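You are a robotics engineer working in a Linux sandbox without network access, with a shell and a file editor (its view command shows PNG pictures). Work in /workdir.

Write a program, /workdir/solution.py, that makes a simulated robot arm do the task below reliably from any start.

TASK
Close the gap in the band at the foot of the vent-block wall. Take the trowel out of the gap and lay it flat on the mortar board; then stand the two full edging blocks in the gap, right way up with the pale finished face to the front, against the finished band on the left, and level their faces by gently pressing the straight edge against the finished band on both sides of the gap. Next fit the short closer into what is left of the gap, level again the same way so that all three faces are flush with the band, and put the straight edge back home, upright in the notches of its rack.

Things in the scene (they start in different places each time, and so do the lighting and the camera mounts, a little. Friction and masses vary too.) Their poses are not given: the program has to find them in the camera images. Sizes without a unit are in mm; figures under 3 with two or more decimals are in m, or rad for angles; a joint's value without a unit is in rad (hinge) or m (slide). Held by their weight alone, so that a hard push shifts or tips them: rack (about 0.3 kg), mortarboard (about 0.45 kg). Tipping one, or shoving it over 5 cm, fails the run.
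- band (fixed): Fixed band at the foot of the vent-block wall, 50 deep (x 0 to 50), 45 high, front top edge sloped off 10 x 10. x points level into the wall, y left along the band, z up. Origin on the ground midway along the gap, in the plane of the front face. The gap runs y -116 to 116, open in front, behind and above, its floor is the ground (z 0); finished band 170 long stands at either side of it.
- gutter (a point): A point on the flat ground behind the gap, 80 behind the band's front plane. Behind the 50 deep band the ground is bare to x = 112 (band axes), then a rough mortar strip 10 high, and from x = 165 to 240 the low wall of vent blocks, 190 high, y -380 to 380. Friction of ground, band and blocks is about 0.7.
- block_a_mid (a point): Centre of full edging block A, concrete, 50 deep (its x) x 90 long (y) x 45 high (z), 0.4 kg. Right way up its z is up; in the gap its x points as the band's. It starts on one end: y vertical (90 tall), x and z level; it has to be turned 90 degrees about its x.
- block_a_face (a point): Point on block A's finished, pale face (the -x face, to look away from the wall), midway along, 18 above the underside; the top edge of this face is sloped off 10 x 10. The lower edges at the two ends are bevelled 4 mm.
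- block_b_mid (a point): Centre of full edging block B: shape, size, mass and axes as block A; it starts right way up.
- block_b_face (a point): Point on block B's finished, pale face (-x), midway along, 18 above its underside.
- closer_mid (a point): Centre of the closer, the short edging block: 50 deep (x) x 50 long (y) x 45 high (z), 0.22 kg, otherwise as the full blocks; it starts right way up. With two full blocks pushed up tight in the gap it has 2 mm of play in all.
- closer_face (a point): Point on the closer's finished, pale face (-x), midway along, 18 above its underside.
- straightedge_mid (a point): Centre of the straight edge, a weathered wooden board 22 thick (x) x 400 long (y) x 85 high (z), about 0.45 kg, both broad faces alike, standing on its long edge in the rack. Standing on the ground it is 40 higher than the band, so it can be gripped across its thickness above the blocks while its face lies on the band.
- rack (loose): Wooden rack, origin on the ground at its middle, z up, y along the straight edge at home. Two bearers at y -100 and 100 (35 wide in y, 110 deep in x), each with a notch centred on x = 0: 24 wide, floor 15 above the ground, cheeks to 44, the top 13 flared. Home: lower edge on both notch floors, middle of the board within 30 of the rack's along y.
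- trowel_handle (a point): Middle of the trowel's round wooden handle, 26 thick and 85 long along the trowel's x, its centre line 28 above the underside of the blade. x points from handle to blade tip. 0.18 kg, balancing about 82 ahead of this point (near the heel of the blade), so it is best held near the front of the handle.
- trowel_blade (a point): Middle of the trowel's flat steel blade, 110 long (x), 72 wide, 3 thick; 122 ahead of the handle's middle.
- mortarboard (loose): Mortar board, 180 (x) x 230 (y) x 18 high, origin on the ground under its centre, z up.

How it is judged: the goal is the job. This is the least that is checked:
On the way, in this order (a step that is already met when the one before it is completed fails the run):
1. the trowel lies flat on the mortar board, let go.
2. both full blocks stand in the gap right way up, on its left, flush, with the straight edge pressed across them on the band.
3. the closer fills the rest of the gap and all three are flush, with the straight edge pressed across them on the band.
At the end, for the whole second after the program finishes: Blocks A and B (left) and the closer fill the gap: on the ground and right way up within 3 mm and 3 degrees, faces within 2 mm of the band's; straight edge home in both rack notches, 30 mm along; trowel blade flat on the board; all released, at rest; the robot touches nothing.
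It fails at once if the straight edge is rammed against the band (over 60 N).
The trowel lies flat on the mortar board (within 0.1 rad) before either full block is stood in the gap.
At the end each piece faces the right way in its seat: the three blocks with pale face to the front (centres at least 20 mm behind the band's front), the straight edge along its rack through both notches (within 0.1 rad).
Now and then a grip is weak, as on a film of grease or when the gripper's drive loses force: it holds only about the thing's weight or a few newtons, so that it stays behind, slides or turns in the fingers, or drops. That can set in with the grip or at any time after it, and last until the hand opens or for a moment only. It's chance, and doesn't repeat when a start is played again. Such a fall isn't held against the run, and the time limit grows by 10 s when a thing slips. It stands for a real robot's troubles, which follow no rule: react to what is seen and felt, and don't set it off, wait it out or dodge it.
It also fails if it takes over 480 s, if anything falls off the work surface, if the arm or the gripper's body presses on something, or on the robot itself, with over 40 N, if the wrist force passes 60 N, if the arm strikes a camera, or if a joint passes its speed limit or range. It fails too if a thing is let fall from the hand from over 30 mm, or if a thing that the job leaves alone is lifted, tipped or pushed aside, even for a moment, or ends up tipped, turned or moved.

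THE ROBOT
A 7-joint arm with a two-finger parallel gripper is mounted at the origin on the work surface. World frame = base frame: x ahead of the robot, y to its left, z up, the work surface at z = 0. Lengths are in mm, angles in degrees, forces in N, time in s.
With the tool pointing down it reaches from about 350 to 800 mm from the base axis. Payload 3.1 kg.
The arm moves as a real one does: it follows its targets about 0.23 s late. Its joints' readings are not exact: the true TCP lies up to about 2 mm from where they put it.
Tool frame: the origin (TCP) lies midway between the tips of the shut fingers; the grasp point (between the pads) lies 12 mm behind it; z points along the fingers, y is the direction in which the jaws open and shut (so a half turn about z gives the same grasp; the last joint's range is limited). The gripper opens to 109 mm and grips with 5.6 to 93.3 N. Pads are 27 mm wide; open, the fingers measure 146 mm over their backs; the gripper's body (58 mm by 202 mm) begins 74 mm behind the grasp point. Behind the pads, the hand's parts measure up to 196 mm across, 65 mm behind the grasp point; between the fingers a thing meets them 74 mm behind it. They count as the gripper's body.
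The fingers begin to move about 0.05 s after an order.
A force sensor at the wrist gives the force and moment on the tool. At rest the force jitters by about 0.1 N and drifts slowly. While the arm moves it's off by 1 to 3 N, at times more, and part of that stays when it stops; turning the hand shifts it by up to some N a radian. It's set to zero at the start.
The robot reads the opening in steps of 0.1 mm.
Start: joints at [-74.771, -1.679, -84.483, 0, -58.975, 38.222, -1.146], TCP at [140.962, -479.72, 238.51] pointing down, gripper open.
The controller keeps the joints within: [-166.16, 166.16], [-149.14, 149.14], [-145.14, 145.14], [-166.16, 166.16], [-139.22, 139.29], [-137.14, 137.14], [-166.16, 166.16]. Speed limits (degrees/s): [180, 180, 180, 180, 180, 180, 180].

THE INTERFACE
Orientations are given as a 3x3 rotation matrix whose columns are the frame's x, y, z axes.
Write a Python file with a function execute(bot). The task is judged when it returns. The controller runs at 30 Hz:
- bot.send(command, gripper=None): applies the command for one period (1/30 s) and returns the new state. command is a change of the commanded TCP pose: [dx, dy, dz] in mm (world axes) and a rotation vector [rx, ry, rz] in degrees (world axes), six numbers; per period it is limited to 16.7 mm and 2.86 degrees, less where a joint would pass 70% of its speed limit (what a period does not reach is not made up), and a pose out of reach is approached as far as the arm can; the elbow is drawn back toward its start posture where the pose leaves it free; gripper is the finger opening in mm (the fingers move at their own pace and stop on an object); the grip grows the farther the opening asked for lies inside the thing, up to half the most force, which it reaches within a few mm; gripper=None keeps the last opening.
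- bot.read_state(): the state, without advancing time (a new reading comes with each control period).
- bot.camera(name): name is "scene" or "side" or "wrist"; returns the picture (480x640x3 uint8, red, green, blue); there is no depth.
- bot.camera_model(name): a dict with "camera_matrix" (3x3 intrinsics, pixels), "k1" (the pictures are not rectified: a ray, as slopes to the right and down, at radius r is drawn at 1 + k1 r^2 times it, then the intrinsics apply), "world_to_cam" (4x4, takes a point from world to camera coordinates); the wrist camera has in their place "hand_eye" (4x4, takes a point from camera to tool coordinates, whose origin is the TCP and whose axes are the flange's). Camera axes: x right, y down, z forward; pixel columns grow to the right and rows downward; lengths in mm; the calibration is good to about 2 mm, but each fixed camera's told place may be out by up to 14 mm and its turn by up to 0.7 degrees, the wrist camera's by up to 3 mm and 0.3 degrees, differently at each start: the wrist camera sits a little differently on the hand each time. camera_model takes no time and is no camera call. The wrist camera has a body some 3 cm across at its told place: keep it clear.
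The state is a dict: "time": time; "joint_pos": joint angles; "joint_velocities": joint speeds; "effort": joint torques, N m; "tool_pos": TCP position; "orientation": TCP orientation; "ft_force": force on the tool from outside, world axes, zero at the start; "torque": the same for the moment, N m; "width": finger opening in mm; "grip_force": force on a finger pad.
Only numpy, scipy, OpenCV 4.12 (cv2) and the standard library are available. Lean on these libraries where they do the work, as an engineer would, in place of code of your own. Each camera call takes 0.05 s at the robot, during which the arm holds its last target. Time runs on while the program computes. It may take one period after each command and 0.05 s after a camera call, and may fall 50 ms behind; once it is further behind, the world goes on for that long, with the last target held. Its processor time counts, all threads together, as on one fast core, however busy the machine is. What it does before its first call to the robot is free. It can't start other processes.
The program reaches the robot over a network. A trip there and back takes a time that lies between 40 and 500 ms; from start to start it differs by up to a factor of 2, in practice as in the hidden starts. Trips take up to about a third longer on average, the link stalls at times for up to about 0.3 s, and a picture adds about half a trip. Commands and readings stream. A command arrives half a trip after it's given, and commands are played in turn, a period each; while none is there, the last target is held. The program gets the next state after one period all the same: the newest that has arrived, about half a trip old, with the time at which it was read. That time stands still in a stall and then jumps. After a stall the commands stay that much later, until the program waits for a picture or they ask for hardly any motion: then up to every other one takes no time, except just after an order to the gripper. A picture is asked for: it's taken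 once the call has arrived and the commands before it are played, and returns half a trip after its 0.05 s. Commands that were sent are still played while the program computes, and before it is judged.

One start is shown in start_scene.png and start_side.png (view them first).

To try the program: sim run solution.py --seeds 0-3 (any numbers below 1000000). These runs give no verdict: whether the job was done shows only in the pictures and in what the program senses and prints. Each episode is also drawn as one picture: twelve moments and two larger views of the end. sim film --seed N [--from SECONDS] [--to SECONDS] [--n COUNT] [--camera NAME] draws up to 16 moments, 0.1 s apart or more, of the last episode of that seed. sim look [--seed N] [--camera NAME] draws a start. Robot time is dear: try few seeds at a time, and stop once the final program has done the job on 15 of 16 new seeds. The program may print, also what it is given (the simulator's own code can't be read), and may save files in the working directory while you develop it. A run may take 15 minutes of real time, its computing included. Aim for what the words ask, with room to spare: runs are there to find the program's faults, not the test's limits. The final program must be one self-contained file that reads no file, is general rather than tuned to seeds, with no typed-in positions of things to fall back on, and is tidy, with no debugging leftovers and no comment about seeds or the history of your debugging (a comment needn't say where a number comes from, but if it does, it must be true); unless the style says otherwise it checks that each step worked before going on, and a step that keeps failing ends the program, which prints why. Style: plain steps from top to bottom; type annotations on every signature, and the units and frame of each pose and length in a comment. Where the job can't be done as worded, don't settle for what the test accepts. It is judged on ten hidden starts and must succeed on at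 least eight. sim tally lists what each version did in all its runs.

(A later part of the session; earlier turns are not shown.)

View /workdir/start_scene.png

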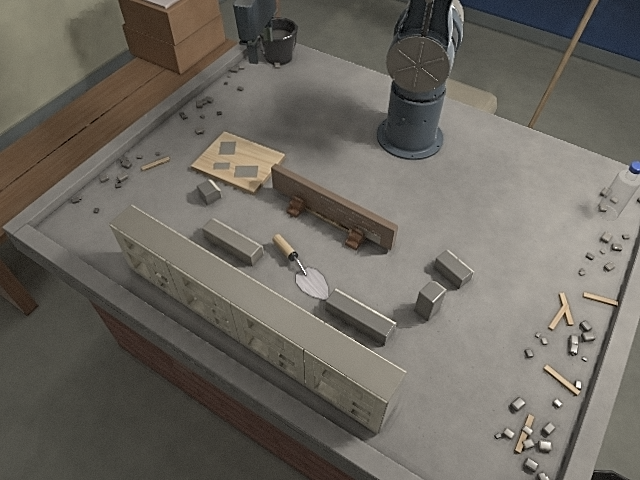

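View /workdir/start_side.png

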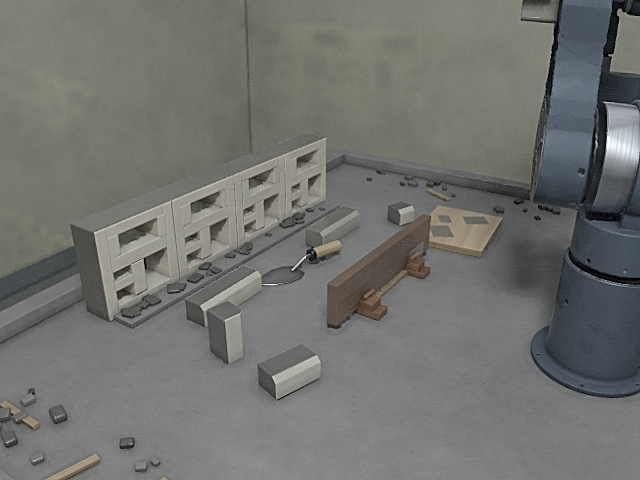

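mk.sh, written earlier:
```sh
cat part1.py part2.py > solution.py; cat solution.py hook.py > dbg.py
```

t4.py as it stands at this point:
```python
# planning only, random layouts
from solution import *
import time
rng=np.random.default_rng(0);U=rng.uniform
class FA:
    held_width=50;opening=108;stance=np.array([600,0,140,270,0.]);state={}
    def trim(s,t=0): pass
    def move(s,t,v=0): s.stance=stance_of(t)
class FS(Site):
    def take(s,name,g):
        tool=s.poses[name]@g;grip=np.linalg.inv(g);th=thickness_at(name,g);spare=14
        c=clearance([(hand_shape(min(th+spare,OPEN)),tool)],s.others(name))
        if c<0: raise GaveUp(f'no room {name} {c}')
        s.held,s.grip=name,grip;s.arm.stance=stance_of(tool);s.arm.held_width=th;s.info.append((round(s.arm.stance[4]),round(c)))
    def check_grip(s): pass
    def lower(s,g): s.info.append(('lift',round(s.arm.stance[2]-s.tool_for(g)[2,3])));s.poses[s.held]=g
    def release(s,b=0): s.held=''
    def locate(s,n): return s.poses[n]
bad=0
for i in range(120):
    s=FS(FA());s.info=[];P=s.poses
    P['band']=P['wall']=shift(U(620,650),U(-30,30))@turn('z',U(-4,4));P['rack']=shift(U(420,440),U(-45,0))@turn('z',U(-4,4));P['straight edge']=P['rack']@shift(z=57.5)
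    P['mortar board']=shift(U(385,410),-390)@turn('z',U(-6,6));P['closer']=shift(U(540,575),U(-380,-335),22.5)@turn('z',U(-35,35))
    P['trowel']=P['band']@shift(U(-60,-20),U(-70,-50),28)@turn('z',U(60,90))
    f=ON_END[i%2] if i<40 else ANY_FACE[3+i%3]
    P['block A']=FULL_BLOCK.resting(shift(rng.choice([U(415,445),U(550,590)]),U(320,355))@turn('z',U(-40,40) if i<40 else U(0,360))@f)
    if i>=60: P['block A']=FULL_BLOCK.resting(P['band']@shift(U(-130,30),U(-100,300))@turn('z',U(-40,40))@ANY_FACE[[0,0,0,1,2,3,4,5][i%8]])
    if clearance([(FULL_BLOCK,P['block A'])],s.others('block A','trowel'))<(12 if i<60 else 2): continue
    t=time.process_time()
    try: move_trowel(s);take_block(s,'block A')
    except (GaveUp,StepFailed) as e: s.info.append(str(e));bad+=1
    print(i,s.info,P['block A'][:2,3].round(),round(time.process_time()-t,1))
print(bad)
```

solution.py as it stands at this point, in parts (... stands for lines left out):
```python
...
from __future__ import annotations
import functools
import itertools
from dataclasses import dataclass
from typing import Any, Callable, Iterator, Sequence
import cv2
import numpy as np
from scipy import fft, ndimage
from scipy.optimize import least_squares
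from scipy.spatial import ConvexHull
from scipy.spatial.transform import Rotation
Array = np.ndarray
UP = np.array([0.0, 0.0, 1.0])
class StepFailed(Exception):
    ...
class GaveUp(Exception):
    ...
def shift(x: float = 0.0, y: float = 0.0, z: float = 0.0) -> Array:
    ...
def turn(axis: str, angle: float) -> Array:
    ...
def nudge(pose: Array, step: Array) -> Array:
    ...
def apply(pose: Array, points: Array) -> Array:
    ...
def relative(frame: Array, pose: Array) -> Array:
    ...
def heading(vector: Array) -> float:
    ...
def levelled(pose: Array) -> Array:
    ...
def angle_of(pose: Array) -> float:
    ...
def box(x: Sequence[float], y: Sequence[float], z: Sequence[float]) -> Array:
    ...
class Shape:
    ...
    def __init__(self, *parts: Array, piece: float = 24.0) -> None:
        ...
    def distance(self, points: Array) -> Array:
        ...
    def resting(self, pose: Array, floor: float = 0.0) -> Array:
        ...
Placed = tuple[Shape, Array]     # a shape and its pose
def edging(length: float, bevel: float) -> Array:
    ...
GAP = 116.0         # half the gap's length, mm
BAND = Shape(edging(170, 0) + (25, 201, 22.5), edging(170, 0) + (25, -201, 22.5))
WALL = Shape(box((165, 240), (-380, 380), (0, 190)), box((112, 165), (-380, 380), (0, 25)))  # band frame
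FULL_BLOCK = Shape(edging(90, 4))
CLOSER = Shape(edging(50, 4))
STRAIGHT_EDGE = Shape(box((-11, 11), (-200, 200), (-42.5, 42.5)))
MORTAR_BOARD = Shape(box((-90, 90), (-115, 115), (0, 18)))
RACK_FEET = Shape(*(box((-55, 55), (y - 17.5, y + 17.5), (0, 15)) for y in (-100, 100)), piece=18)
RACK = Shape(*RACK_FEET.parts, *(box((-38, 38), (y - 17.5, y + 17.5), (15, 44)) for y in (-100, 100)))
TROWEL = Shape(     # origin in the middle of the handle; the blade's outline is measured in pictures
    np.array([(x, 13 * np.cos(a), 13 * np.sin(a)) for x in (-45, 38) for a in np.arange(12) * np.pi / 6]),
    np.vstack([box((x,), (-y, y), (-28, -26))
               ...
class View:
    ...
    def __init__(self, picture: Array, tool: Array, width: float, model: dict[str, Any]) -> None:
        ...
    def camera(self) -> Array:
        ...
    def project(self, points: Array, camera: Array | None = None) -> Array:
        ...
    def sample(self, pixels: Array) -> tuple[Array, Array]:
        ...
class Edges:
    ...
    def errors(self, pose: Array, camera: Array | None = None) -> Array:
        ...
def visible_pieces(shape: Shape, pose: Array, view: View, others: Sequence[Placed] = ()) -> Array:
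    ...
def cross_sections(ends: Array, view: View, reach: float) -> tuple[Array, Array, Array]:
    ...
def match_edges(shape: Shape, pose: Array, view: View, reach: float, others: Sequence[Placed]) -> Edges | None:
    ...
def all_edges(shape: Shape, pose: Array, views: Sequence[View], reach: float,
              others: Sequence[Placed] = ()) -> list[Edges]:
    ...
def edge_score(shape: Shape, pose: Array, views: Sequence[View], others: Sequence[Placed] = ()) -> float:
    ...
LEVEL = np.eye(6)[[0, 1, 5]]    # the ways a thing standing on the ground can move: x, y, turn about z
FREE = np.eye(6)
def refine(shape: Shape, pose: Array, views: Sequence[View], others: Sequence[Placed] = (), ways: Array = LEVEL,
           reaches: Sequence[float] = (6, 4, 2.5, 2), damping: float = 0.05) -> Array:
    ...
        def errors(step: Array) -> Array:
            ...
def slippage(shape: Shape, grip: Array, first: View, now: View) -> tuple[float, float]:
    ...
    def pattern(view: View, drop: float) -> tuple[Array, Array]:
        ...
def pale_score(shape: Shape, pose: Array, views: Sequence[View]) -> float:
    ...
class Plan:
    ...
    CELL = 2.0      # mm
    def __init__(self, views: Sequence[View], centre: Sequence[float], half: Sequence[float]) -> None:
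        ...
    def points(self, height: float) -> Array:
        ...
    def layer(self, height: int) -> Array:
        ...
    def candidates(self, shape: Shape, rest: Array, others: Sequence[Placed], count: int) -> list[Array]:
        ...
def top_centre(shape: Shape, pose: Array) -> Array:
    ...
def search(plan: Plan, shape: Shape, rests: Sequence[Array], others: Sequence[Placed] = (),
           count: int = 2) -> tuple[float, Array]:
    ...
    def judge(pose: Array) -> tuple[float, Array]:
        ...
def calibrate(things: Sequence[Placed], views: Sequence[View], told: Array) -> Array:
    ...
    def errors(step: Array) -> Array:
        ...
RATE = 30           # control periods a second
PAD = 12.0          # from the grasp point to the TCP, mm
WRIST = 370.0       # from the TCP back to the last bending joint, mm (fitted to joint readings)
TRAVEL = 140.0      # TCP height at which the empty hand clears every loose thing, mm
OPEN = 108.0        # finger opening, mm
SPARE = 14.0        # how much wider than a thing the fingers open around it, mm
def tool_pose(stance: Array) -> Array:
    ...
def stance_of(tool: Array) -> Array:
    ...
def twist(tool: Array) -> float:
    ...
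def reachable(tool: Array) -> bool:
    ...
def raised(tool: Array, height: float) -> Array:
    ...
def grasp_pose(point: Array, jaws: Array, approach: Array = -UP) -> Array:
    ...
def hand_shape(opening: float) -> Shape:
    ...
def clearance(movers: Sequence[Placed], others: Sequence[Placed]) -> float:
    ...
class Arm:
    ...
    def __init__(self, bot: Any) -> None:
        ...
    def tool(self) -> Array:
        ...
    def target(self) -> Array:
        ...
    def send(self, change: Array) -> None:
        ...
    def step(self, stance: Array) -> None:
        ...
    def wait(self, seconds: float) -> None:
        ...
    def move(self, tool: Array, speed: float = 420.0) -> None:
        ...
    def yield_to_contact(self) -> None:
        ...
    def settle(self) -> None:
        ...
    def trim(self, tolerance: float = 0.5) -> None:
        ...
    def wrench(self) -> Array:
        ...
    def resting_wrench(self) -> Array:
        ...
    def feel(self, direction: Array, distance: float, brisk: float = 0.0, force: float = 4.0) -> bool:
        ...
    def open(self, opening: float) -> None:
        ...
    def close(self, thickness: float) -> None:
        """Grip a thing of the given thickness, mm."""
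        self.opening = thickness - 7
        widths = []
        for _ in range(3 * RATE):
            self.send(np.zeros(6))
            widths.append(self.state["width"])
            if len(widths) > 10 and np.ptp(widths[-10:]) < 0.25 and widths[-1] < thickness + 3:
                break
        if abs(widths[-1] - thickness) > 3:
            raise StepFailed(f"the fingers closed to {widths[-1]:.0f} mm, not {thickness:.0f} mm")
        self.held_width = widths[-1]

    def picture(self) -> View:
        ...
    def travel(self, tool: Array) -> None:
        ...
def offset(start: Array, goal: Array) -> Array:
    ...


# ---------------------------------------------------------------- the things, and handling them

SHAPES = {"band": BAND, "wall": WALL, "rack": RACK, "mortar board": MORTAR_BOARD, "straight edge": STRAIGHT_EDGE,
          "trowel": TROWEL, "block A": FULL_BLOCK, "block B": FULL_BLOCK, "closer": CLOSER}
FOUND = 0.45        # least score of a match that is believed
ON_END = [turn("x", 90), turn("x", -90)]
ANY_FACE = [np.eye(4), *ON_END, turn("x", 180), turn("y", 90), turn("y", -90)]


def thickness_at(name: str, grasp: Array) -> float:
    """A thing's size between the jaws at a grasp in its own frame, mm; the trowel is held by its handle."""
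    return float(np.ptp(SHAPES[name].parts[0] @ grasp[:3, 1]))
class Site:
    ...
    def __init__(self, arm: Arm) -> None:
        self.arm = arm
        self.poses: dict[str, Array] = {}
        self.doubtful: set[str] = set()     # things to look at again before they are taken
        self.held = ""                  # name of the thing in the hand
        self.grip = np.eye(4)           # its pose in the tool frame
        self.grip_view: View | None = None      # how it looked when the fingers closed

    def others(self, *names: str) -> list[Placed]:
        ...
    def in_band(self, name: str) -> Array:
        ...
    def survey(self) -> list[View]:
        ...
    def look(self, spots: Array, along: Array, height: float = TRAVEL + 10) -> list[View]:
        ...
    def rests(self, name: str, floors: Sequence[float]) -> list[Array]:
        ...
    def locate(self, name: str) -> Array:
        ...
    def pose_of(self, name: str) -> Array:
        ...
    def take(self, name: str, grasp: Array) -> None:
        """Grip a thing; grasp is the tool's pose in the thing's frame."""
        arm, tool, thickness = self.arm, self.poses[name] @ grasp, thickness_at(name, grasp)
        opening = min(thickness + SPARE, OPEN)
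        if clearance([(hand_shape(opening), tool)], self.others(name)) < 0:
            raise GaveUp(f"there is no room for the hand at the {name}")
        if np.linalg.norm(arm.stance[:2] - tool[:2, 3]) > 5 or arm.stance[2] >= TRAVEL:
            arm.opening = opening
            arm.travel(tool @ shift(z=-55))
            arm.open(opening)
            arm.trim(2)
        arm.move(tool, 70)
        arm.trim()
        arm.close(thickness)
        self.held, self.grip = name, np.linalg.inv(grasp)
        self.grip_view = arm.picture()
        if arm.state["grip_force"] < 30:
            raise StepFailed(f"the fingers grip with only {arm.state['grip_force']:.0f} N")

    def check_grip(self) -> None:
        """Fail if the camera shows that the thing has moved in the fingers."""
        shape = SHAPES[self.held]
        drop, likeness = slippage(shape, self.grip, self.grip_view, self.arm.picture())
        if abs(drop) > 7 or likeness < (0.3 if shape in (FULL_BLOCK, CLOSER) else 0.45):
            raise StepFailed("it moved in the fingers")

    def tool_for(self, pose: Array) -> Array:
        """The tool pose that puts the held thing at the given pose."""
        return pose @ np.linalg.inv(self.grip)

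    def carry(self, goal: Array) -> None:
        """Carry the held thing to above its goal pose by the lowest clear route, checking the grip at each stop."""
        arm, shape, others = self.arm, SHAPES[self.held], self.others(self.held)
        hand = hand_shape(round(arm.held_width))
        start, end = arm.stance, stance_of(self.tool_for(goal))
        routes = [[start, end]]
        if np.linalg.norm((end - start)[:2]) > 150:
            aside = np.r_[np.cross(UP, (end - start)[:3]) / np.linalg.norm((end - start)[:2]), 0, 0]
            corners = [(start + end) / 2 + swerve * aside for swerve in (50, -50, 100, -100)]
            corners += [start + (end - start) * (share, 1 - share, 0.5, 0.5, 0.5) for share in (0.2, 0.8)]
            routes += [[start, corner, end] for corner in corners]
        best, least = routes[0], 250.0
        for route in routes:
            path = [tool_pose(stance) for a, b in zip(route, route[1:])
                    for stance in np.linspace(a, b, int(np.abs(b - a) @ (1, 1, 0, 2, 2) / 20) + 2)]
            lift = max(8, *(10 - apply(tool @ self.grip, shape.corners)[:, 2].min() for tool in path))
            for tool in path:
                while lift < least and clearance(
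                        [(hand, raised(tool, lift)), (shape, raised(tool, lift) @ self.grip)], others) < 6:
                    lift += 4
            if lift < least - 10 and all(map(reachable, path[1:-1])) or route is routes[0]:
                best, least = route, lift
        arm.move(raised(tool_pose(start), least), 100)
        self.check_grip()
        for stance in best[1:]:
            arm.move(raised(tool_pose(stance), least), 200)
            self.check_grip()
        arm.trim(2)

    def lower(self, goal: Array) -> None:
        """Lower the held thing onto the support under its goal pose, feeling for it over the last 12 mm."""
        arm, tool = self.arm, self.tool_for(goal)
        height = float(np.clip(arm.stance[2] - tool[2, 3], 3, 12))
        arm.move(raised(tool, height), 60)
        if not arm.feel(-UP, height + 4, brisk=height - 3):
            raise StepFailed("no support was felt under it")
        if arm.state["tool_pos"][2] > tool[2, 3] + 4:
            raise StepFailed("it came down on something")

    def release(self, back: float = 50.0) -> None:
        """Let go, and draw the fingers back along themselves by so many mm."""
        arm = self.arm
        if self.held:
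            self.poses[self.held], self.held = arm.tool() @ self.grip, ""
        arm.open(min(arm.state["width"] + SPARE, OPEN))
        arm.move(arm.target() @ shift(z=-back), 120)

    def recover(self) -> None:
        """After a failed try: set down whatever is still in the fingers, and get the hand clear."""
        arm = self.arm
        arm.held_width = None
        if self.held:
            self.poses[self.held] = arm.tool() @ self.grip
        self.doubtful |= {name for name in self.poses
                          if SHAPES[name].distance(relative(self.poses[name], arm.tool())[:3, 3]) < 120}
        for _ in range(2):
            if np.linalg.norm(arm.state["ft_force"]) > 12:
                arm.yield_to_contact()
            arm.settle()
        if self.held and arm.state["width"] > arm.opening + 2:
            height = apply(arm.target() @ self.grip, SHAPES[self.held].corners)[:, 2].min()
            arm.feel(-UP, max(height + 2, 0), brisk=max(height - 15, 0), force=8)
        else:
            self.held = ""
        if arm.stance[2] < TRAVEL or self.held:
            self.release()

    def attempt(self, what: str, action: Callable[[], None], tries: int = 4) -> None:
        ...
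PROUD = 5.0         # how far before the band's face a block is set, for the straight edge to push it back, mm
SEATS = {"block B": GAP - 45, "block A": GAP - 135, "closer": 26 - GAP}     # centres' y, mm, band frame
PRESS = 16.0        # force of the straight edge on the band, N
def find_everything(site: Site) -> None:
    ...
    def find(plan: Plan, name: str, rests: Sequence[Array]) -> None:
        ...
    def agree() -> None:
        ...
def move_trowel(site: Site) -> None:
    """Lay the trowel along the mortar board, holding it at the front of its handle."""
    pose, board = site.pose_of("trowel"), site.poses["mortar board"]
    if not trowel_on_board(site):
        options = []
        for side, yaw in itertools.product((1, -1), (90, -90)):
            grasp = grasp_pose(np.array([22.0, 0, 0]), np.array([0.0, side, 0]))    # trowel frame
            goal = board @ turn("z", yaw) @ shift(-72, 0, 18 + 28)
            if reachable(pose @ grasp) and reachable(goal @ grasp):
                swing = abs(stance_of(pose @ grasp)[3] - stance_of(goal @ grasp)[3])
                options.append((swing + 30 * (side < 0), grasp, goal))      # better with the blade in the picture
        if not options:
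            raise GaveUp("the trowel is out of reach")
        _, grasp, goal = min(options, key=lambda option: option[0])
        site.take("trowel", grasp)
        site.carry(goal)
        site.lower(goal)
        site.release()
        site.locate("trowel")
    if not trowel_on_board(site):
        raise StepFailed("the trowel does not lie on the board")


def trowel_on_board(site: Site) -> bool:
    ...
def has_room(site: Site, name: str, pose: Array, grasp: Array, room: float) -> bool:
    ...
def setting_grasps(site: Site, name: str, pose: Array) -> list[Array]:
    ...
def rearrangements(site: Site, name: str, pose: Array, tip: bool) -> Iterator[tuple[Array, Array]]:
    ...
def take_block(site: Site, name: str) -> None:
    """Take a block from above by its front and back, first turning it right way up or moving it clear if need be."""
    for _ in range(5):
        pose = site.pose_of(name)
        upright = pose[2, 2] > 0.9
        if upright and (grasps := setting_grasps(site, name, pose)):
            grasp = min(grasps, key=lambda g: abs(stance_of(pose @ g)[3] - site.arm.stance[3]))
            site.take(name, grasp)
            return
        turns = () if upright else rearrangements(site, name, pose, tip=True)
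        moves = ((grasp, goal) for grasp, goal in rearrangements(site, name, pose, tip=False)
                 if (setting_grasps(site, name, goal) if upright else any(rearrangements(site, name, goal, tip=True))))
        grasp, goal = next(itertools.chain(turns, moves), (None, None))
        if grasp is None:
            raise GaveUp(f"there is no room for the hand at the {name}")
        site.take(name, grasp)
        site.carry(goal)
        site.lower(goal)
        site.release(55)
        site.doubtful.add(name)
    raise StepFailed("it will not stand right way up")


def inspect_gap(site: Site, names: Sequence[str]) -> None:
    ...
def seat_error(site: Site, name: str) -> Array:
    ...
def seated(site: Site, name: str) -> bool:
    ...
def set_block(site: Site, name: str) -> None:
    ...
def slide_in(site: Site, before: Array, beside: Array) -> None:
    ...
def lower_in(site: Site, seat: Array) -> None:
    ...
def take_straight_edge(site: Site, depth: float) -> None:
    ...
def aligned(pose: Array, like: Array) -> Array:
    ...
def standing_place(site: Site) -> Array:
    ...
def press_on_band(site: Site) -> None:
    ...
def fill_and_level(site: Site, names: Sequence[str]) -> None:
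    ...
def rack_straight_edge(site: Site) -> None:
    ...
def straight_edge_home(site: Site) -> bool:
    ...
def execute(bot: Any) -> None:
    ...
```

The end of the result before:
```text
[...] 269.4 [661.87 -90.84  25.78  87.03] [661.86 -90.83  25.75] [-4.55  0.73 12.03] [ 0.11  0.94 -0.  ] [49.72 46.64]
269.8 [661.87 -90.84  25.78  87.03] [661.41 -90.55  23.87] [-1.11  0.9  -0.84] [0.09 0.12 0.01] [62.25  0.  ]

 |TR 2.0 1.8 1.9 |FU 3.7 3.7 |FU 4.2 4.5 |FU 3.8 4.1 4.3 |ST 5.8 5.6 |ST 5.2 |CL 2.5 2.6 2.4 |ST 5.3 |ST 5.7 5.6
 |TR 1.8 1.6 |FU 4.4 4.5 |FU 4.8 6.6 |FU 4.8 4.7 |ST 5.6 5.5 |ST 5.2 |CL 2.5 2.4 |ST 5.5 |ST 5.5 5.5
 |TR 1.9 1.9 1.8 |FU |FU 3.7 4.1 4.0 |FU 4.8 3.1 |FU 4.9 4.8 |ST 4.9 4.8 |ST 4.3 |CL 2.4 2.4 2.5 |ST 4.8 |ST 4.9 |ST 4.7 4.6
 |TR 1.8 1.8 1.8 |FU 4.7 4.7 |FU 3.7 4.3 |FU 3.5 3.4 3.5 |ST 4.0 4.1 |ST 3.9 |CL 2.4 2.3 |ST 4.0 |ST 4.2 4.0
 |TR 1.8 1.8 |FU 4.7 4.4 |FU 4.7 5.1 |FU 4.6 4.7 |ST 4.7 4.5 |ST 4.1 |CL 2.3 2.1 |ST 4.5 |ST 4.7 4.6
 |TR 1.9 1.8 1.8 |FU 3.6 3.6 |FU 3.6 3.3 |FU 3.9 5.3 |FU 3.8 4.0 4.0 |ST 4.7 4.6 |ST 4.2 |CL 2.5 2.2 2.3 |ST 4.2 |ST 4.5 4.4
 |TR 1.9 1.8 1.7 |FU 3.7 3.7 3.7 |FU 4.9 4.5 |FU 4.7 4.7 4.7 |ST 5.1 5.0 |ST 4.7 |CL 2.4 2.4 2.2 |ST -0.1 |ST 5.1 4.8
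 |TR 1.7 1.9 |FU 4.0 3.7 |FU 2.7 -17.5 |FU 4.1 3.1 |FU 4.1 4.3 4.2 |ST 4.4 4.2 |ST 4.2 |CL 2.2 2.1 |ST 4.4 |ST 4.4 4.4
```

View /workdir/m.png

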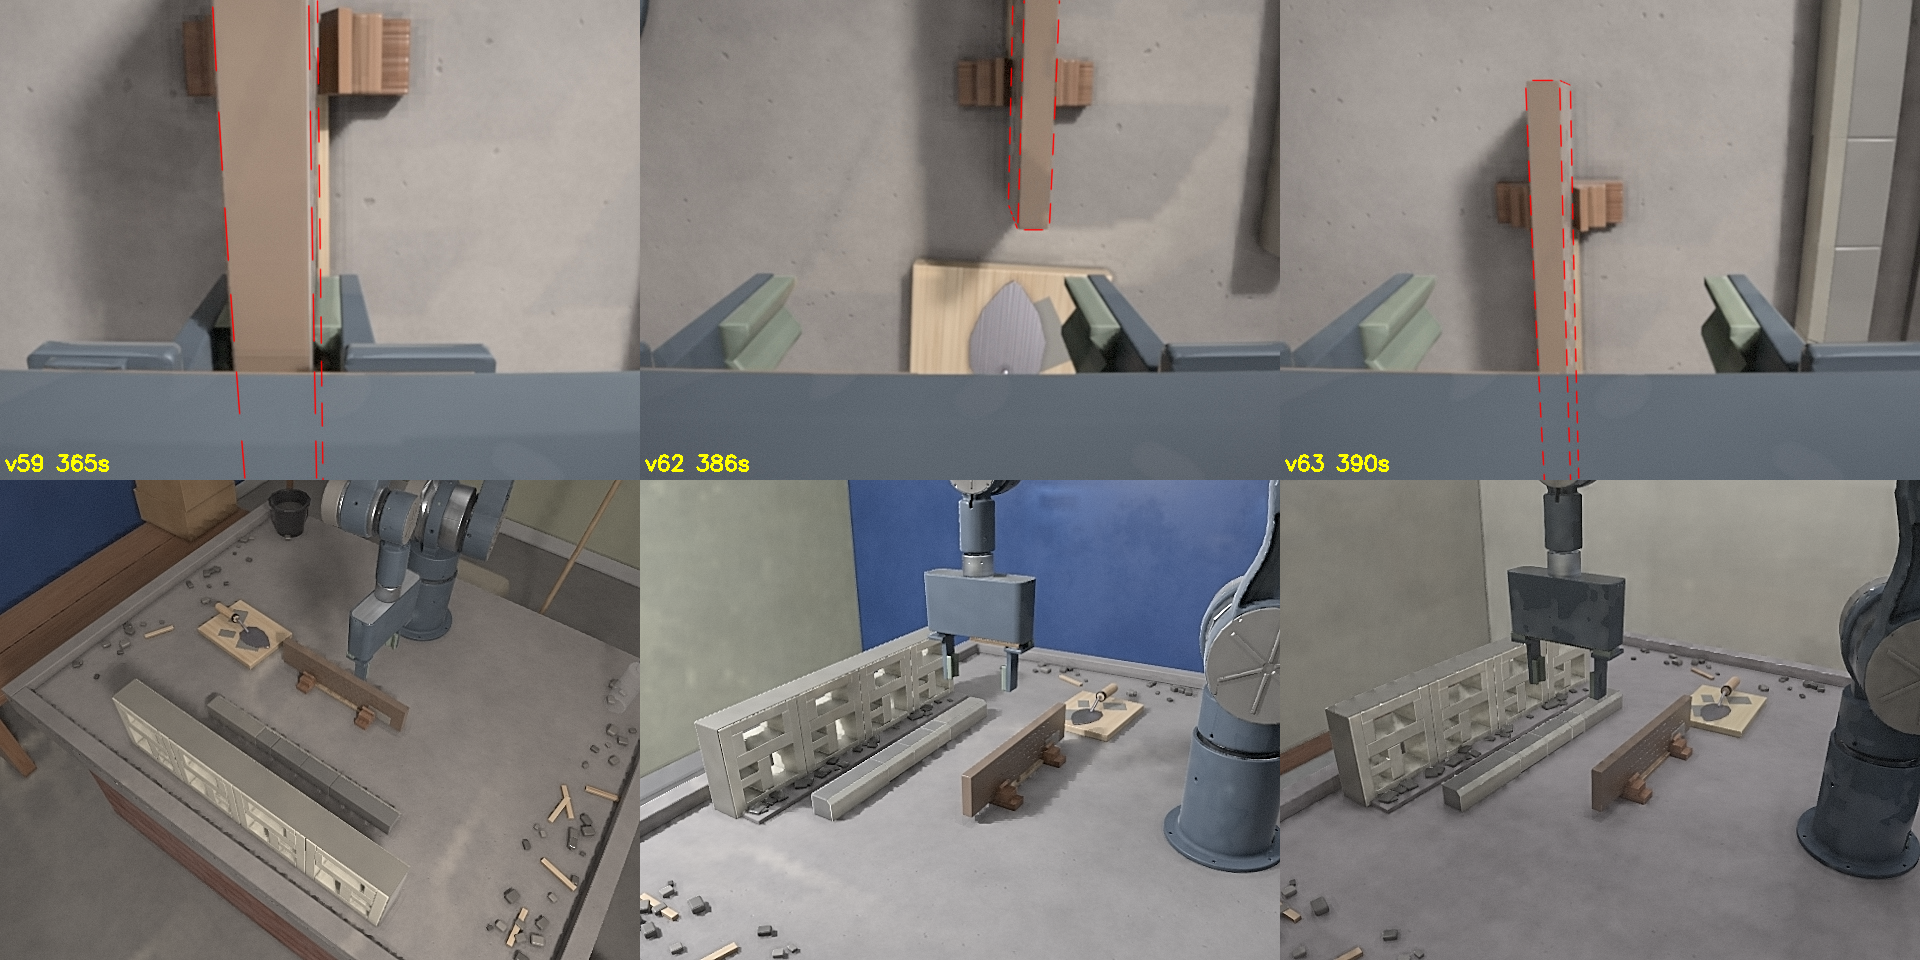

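```bash
cd /workdir; python3 - <<'E'
s=open('part2.py').read()
def rep(a,b):
    global s
    assert s.count(a)==1,(a,s.count(a)); s=s.replace(a,b)
a=s.index("        if np.linalg.norm(arm.stance[:2] - tool[:2, 3]) > 5");b=s.index("    def release(")
s=s[:a]+'''        if np.linalg.norm(arm.stance[:2] - tool[:2, 3]) > 5 or arm.stance[2] >= TRAVEL:
            arm.opening = opening
            arm.travel(tool @ shift(z=-55))
            arm.open(opening)
            arm.trim(2)
        arm.move(tool, 80)
        arm.trim()
        self.empty_force = arm.state["ft_force"][2]
        arm.close(thickness)
        self.held, self.grip = name, np.linalg.inv(grasp)
        self.grip_view = arm.picture()
        self.check_grip_force()

    def check_grip_force(self) -> None:
        if self.arm.state["grip_force"] < FIRM:
            raise StepFailed(f"the fingers grip with only {self.arm.state['grip_force']:.0f} N")

    def check_grip(self) -> None:
        """Fail if the lifted thing does not hang on the wrist, or if the camera shows it moved in the fingers."""
        shape, view = SHAPES[self.held], self.arm.picture()
        same_tilt = abs(view.tool[2, 0] - self.grip_view.tool[2, 0]) < 0.1     # tilting shifts the force's zero
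        if same_tilt and self.empty_force - self.arm.state["ft_force"][2] < 0.8:
            raise StepFailed("its weight is not on the hand")
        drop, likeness = slippage(shape, self.grip, self.grip_view, view)
        # Few of the closer's edges are in sight, while the trowel's blade shows plainly.
        if likeness < {CLOSER: 0.15, TROWEL: 0.45}.get(shape, 0.3) or (abs(drop) > 7 and likeness > 0.45):
            raise StepFailed("it moved in the fingers")

    def tool_for(self, pose: Array) -> Array:
        """The tool pose that puts the held thing at the given pose."""
        return pose @ np.linalg.inv(self.grip)

    def lowest_route(self, end: Array) -> list[Array]:
        """Stances of a level route, straight or with one corner, on which the held thing clears everything."""
        shape, others = SHAPES[self.held], self.others(self.held)
        hand, start = hand_shape(round(self.arm.state["width"])), self.arm.stance
        routes = [[start, end]]
        if np.linalg.norm((end - start)[:2]) > 150:
            shares = sorted(itertools.product((-0.3, 0.1, 0.5, 0.9, 1.3), (0.2, 0.5, 0.8)),
                            key=lambda share: abs(share[0] - share[1]))     # of the way in x and in y
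            routes += [[start, start + (end - start) * (x, y, 0, 0.5, 0.5), end] for x, y in shares]
        best, least = routes[0], np.inf
        for route in routes:
            path = [tool_pose(stance * (1, 1, 0, 1, 1)) for a, b in zip(route, route[1:])
                    for stance in np.linspace(a, b, int(np.abs(b - a) @ (1, 1, 0, 2, 2) / 20) + 2)]
            height = max(start[2] + 8, end[2] + 8,
                         *(10 - apply(tool @ self.grip, shape.corners)[:, 2].min() for tool in path))
            for tool in path:
                while height < least - 10 and clearance(
                        [(hand, raised(tool, height)), (shape, raised(tool, height) @ self.grip)], others) < 6:
                    height += 4
            if height < least - 10 and all(reachable(tool_pose(corner)) for corner in route[1:-1]):
                best, least = route, height
        return [np.r_[stance[:2], least, stance[3:]] for stance in best]

    def carry(self, goal: Array) -> None:
        """Lift the held thing and carry it to above its goal pose, checking the grip where it could be set down."""
        arm, shape = self.arm, SHAPES[self.held]
        lifted, *corners, arrived = map(tool_pose, self.lowest_route(stance_of(self.tool_for(goal))))
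        arm.move(lifted, 100)
        self.check_grip()
        self.check_grip_force()
        for corner in corners:
            arm.move(corner, 200)
            if clearance([(shape, shape.resting(corner @ self.grip))], self.others(self.held)) > 5:
                self.check_grip()
        arm.move(arrived, 200)
        self.check_grip()
        arm.trim(2)

    def lower(self, goal: Array, margin: float = 12.0) -> None:
        """Lower the held thing onto the support under its goal pose, feeling for it over the last margin mm."""
        arm, tool = self.arm, self.tool_for(goal)
        height = float(np.clip(arm.stance[2] - tool[2, 3], 3, margin))
        arm.move(raised(tool, height), 60)
        if not arm.feel(-UP, height + 5, brisk=height - 4):
            raise StepFailed("no support was felt under it")
        if arm.state["tool_pos"][2] > tool[2, 3] + 8:
            raise StepFailed("it came down on something")

'''+s[b:]
rep("ON_END = [","FIRM = 42.0         # least force on a pad of a sound grip, N\nON_END = [")
rep('''fingers closed
''','''fingers closed
        self.empty_force = 0.0          # upward wrist force just before that, N
''')
rep('''            arm.feel(-UP, max(height + 2, 0), brisk=max(height - 15, 0), force=8)
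''','''            if arm.state["ft_force"][2] < 4:    # N; more means that it already bears on something
                arm.feel(-UP, max(height + 2, 0), brisk=max(height - 20, 0), force=7)
''')
rep('''        site.lower(goal)
        site.release(55)''','''        site.lower(goal, margin=40)
        site.release(55)''')
open('part2.py','w').write(s)
s=open('t4.py').read()
rep("state={}","state={'width':50}");rep("    def check_grip(s)","    def check_grip_force(s): pass\n    def check_grip(s)");rep("def lower(s,g)","def lower(s,g,margin=0)");rep("range(120)","range(25)")
open('t4.py','w').write(s)
E
sh mk.sh; python3 t4.py
cat > inj.py <<'E'


# ---- injected drops: the fingers open by themselves part-way through a move
_INJ={}
_mv=Arm.move;_cy=Site.carry;_N={}
def _carry(self,goal):
    k=self.held;_N[k]=_N.get(k,0)+1
    self.arm.inj=PLAN.get((k,_N[k]));self.arm.n=0
    try:_cy(self,goal)
    finally:self.arm.inj=None
Site.carry=_carry
_st=Arm.step
def _step(self,s):
    if getattr(self,'inj',None) is not None:
        if self.n==0:self.p0=self.stance[:2].copy()
        self.n+=1
        if np.linalg.norm(s[:2]-self.p0)>self.inj[0] or abs(s[4])<self.inj[1]:
            self.inj=None;_say('INJECT',s.round());o=self.opening;self.opening=o+9.5
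            _st(self,s);self.back=(9,o);return
    _st(self,s)
Arm.step=_step
_sd=Arm.send
def _send2(self,c):
    if getattr(self,'back',None):
        n,o=self.back;self.back=(n-1,o) if n else None
        if not n:self.opening=o
    _sd(self,c)
Arm.send=_send2
E
(cat dbg.py; echo "PLAN={('trowel',1):(230,-1),('block A',1):(999,10),('straight edge',1):(50,-1)}"; cat inj.py) > inj1.py
(cat dbg.py; echo "PLAN={('block B',1):(130,-1),('closer',1):(170,-1),('straight edge',2):(75,-1)}"; cat inj.py) > inj2.py
(sim run inj1.py --seeds 9 > o1.txt &  sim run inj2.py --seeds 10 > o2.txt; wait); cat o1.txt o2.txt | grep -v v0-10
```

```text
0 [(0, 44), ('lift', 36), (-45, 30), ('lift', 35), (0, 99)] [437. 339.] 0.5
1 [(0, 35), ('lift', 24), (25, 58), ('lift', 31), (0, 102)] [531. 371.] 0.5
2 [(0, 42), ('lift', 8), (0, 88), ('lift', 10), (-45, 31), ('lift', 35), (0, 111)] [422. 332.] 0.6
3 [(0, 32), ('lift', 36), (-45, 121), ('lift', 35), (0, 58)] [434. 335.] 0.6
4 [(0, 49), ('lift', 20), (-45, 26), ('lift', 35), (0, 66)] [539. 354.] 0.4
5 [(0, 44), ('lift', 32), (-35, 28), ('lift', 33), (0, 51)] [512. 346.] 0.4
6 [(0, 41), ('lift', 36), (-35, 52), ('lift', 33), (0, 101)] [422. 324.] 0.5
7 [(0, 42), ('lift', 20), (-45, 119), ('lift', 35), (0, 71)] [427. 322.] 0.5
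8 [(0, 32), ('lift', 36), (-45, 15), ('lift', 35), (0, 42)] [549. 291.] 0.7
9 [(0, 57), ('lift', 24), (-35, 37), ('lift', 33), (0, 66)] [556. 383.] 0.4
10 [(0, 22), ('lift', 20), (-45, 22), ('lift', 35), (0, 33)] [523. 304.] 0.5
11 [(0, 48), ('lift', 36), (25, 87), ('lift', 31), (0, 72)] [442. 352.] 0.4
12 [(0, 42), ('lift', 20), (-45, 29), ('lift', 35), (0, 58)] [582. 355.] 0.4
13 [(0, 48), ('lift', 36), (-45, 115), ('lift', 35), (0, 70)] [428. 323.] 0.4
14 [(0, 43), ('lift', 24), (-45, 40), ('lift', 35), (0, 115)] [436. 350.] 0.6
15 [(0, 36), ('lift', 36), (25, 29), ('lift', 31), (0, 55)] [487. 335.] 0.7
16 [(0, 48), ('lift', 36), (-45, 8), ('lift', 35), (0, 44)] [526. 335.] 0.4
17 [(0, 33), ('lift', 32), (25, 15), ('lift', 31), (0, 44)] [628. 407.] 0.5
18 [(0, 32), ('lift', 20), (-45, 31), ('lift', 35), (0, 62)] [566. 352.] 0.4
19 [(0, 28), ('lift', 20), (0, 46), ('lift', 10), (25, 45), ('lift', 31), (0, 86)] [558. 394.] 0.6
20 [(0, 30), ('lift', 20), (-45, 29), ('lift', 35), (0, 64)] [543. 336.] 0.5
21 [(0, 42), ('lift', 20), (35, 108), ('lift', 33), (0, 113)] [415. 395.] 0.6
22 [(0, 43), ('lift', 20), (-45, 36), ('lift', 35), (0, 105)] [422. 340.] 0.4
23 [(0, 38), ('lift', 20), (-45, 144), ('lift', 35), (0, 118)] [436. 354.] 0.5
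24 [(0, 48), ('lift', 36), (-45, 7), ('lift', 35), (0, 36)] [545. 282.] 0.4
0
seed 9: ran (307.33 s, 8.97 s of it while the program computed)
  peaks (forces smoothed over 0.04 s; joint_speed as a share of its limit): {'wrist_N': 18.54, 'joint_speed': 0.5}
  printed:
       37 s  done: find everything
       [53.2] take trowel [641. -41.  16. 287.   0.]
       [55.8] grip TROWEL 0 0.91 Fz -2.5 gf 47 z 54 v12
       [57.4] INJECT [ 556. -258.   54.  282.    0.]
       58 s  lay the trowel on the mortar board: it slipped from the fingers
       [66.6] search TROWEL 0.83 [ 564.07 -276.35   28.  ] h102.2 up[0 0 1] v13-14 cpu 0.2
       [72.9] take trowel [ 559. -255.   16.  282.    0.]
       [75.6] grip TROWEL 0 0.90 Fz -2.4 gf 47 z 54 v16
       [79.7] grip TROWEL 0 0.85 Fz -2.2 gf 47 z 54 v17
       [85.3] feel [-0. -0. -1.] True 12.6 peak 11
       [95.2] search TROWEL 0.75 [ 391.82 -459.62   46.  ] h93.0 up[0 0 1] v18-19 cpu 0.3
       95 s  done: lay the trowel on the mortar board
       [103.6] take block B [430. 361.  14.  93.   0.]
       [105.7] grip FULL_BLOCK 0 0.88 Fz -4.1 gf 47 z 32 v21
       [110.6] grip FULL_BLOCK 0 0.87 Fz -4.1 gf 47 z 32 v22
       [114.0] feel [-0. -0. -1.] False 7.9 peak 1
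       [120.0] feel [0. 1. 0.] True 4.8 peak 12
       [123.7] feel [-0. -0. -1.] True 4.1 peak 14
      125 s  done: set the block B
       [137.9] take block A [582. 340.  42. 297. -45.]
       [139.7] grip FULL_BLOCK 0 0.99 Fz -4.8 gf 47 z 54 v24
       [141.0] INJECT [567. 338.  54. 297.  -9.]
      142 s  set the block A: it slipped from the fingers
       [152.3] search FULL_BLOCK 0.72 [545.48 375.58  22.5 ] h27.0 up[0 0 1] v25-26 cpu 0.8
       [159.7] take block A [545. 376.  14. 297.   0.]
       [162.0] grip FULL_BLOCK 0 0.87 Fz -5.0 gf 47 z 24 v28
       [166.4] grip FULL_BLOCK 0 0.69 Fz -5.2 gf 47 z 24 v29
       [169.1] grip FULL_BLOCK 0 0.53 Fz -5.2 gf 47 z 24 v30
       [172.6] feel [-0. -0. -1.] False 7.9 peak 1
       [178.4] feel [0. 1. 0.] True 4.2 peak 10
       [182.2] feel [-0. -0. -1.] True 4.3 peak 13
      183 s  done: set the block A
       [192.2] take straight edge [422. -26.  38. 267.   0.]
       [194.4] grip STRAIGHT_EDGE 0 0.77 Fz -4.2 gf 47 z 74 v32
       [194.8] INJECT [476. -21.  74. 268.   0.]
      197 s  set and level the full blocks: its weight is not on the hand
       [207.7] search STRAIGHT_EDGE 0.72 [538.66 -14.58  42.5 ] h178.8 up[0 0 1] v34-35 cpu 0.8
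       [214.5] take straight edge [539. -15.  52. 269.   0.]
       [218.3] grip STRAIGHT_EDGE 0 0.85 Fz -4.0 gf 47 z 55 v37
       [235.6] feel [-0. -0. -1.] True 4.2 peak 18
       [235.6] press 21.0s max 15.7 dyaw 3.31
       [245.3] gap [639.36 -13.12   0.  ] h-0.1 up[0 0 1] [array([-7.76, -0.82,  1.48]), array([-4.98, -0.76,  2.51])] 0.55
      245 s  set and level the full blocks: the block B stands -7.8 mm behind the face and -0.8 mm left of its seat
       [251.7] search STRAIGHT_EDGE 0.73 [550.55 -12.73  42.5 ] h179.8 up[0 0 1] v41-42 cpu 0.6
      258 s  set and level the full blocks: the fingers grip with only 26 N
       [260.1] feel [-0. -0. -1.] False 2.0 peak 1
       [267.7] search STRAIGHT_EDGE 0.73 [550.86 -12.76  42.5 ] h179.5 up[0 0 1] v44-45 cpu 0.9
       [274.7] take straight edge [551. -13.  52. 269.   0.]
       [278.2] grip STRAIGHT_EDGE 2 0.79 Fz -4.1 gf 47 z 55 v47
       [294.6] feel [-0. -0. -1.] True 1.7 peak 17
       [294.6] press 19.9s max 15.8 dyaw 3.20
       [304.2] gap [639.82 -12.98   0.  ] h-0.2 up[0 0 1] [array([-6.54, -0.36,  1.41]), array([-5.47, -1.19,  2.29])] 0.55
      304 s  set and level the full blocks: the block B stands -6.5 mm behind the face and -0.4 mm left of its seat
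    Stopped: could not set and level the full blocks in 4 tries
    file 314.65 he [ 1.01 -0.2  -0.27] jmin [ -75.  -15. -113.  -25.  -67.   15. -143.] jmax [ 50.  52. -44.  40. -37.  60. 131.]
seed 9 drawn, picture: /workdir/pics/film_29_9.png
1 run
seed 10: ran (291.45 s, 11.43 s of it while the program computed)
  peaks (forces smoothed over 0.04 s; joint_speed as a share of its limit): {'wrist_N': 29.85, 'joint_speed': 0.53}
  printed:
       35 s  done: find everything
       [52.9] take trowel [608. -60.  16. 264.   0.]
       [55.6] grip TROWEL 1 0.92 Fz -2.1 gf 47 z 70 v12
       [60.9] grip TROWEL 1 0.88 Fz -2.1 gf 47 z 70 v13
       [66.7] feel [-0. -0. -1.] True 12.3 peak 11
       [73.1] search TROWEL 0.86 [ 399.31 -460.15   46.  ] h88.7 up[0 0 1] v14-15 cpu 0.3
       73 s  done: lay the trowel on the mortar board
       [81.7] take block B [571. 332.  14. 296.   0.]
       [83.9] grip FULL_BLOCK 0 0.77 Fz -3.9 gf 47 z 52 v17
       [84.9] INJECT [578. 199.  52. 285.   0.]
       86 s  set the block B: it slipped from the fingers
       [94.1] search FULL_BLOCK 0.95 [572.48 220.75  22.5 ] h16.5 up[0 0 1] v18-19 cpu 1.2
       [101.5] take block B [572. 221.  14. 197.   0.]
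       [103.2] grip FULL_BLOCK 2 0.55 Fz -4.0 gf 47 z 24 v21
       [105.3] grip FULL_BLOCK 0 0.48 Fz -3.8 gf 47 z 24 v22
       [109.3] feel [-0. -0. -1.] True 10.1 peak 16
       [117.6] search FULL_BLOCK 0.84 [532.64 220.96  22.5 ] h16.6 up[0 0 1] v23-24 cpu 0.8
       [124.3] take block B [533. 221.  14. 107.   0.]
       [126.0] grip FULL_BLOCK 0 0.86 Fz -3.8 gf 47 z 24 v26
       [129.1] grip FULL_BLOCK 0 0.88 Fz -3.6 gf 47 z 24 v27
       [132.5] feel [-0. -0. -1.] False 7.9 peak 0
       [138.2] feel [-0.04  1.    0.  ] True 4.9 peak 10
       [141.8] feel [-0. -0. -1.] True 4.1 peak 13
      143 s  done: set the block B
       [156.5] take block A [439. 335.  42. 257. -45.]
       [158.2] grip FULL_BLOCK 0 0.94 Fz -4.4 gf 47 z 54 v29
       [163.9] grip FULL_BLOCK -1 0.59 Fz -4.0 gf 47 z 54 v30
       [173.3] feel [-0. -0. -1.] True 37.5 peak 13
       [182.4] search FULL_BLOCK 0.83 [438.79 329.79  22.5 ] h16.8 up[0 0 1] v31-32 cpu 1.1
       [188.8] take block A [439. 330.  14. 287.   0.]
       [190.6] grip FULL_BLOCK 0 0.87 Fz -4.0 gf 47 z 32 v34
       [195.2] grip FULL_BLOCK 1 0.75 Fz -4.2 gf 47 z 32 v35
       [198.7] feel [-0. -0. -1.] False 7.9 peak 1
       [204.4] feel [-0.04  1.    0.  ] True 4.8 peak 10
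       [207.9] feel [-0. -0. -1.] True 4.0 peak 15
      209 s  done: set the block A
       [216.7] take straight edge [430. -34.  38. 271.   0.]
       [218.6] grip STRAIGHT_EDGE 0 0.86 Fz -4.2 gf 47 z 74 v37
       [222.0] grip STRAIGHT_EDGE 0 0.67 Fz -4.3 gf 47 z 74 v38
       [228.1] feel [-0. -0. -1.] True 12.2 peak 16
       [232.8] take straight edge [549. -11.  52. 272.   0.]
       [235.8] grip STRAIGHT_EDGE 0 0.83 Fz -4.4 gf 47 z 55 v40
       [249.9] feel [-0. -0. -1.] True 4.0 peak 16
       [249.9] press 17.1s max 15.2 dyaw 0.56
       [258.8] gap [628.49  -7.79   0.  ] h2.2 up[0 0 1] [array([-0.15, -0.43,  0.2 ]), array([ 0.4 , -0.46,  0.23])] 0.40
      259 s  done: set and level the full blocks
       [265.4] search CLOSER 0.98 [ 550.96 -339.25   22.5 ] h1.2 up[0 0 1] v44-45 cpu 0.6
       [273.4] take closer [ 551. -339.   14.  271.    0.]
       [276.1] grip CLOSER 0 0.81 Fz -2.4 gf 47 z 68 v47
       [278.3] grip CLOSER 0 0.79 Fz -2.3 gf 47 z 68 v48
       [279.1] INJECT [ 628. -188.   68.  272.    0.]
      281 s  set the closer: it slipped from the fingers
       [288.4] search CLOSER 0.64 [589.34 -98.25  25.  ] h-88.6 up[1 0 0] v49-50 cpu 0.8
    Stopped: there is no room for the hand at the closer
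    file 318.92 he [-0.74 -2.98 -2.26] jmin [ -75.  -36. -129.  -32.  -67.    3. -146.] jmax [ 64.  52. -47.  55. -38.  66. 131.]
seed 10 drawn, picture: /workdir/pics/film_28_10.png
1 run
```

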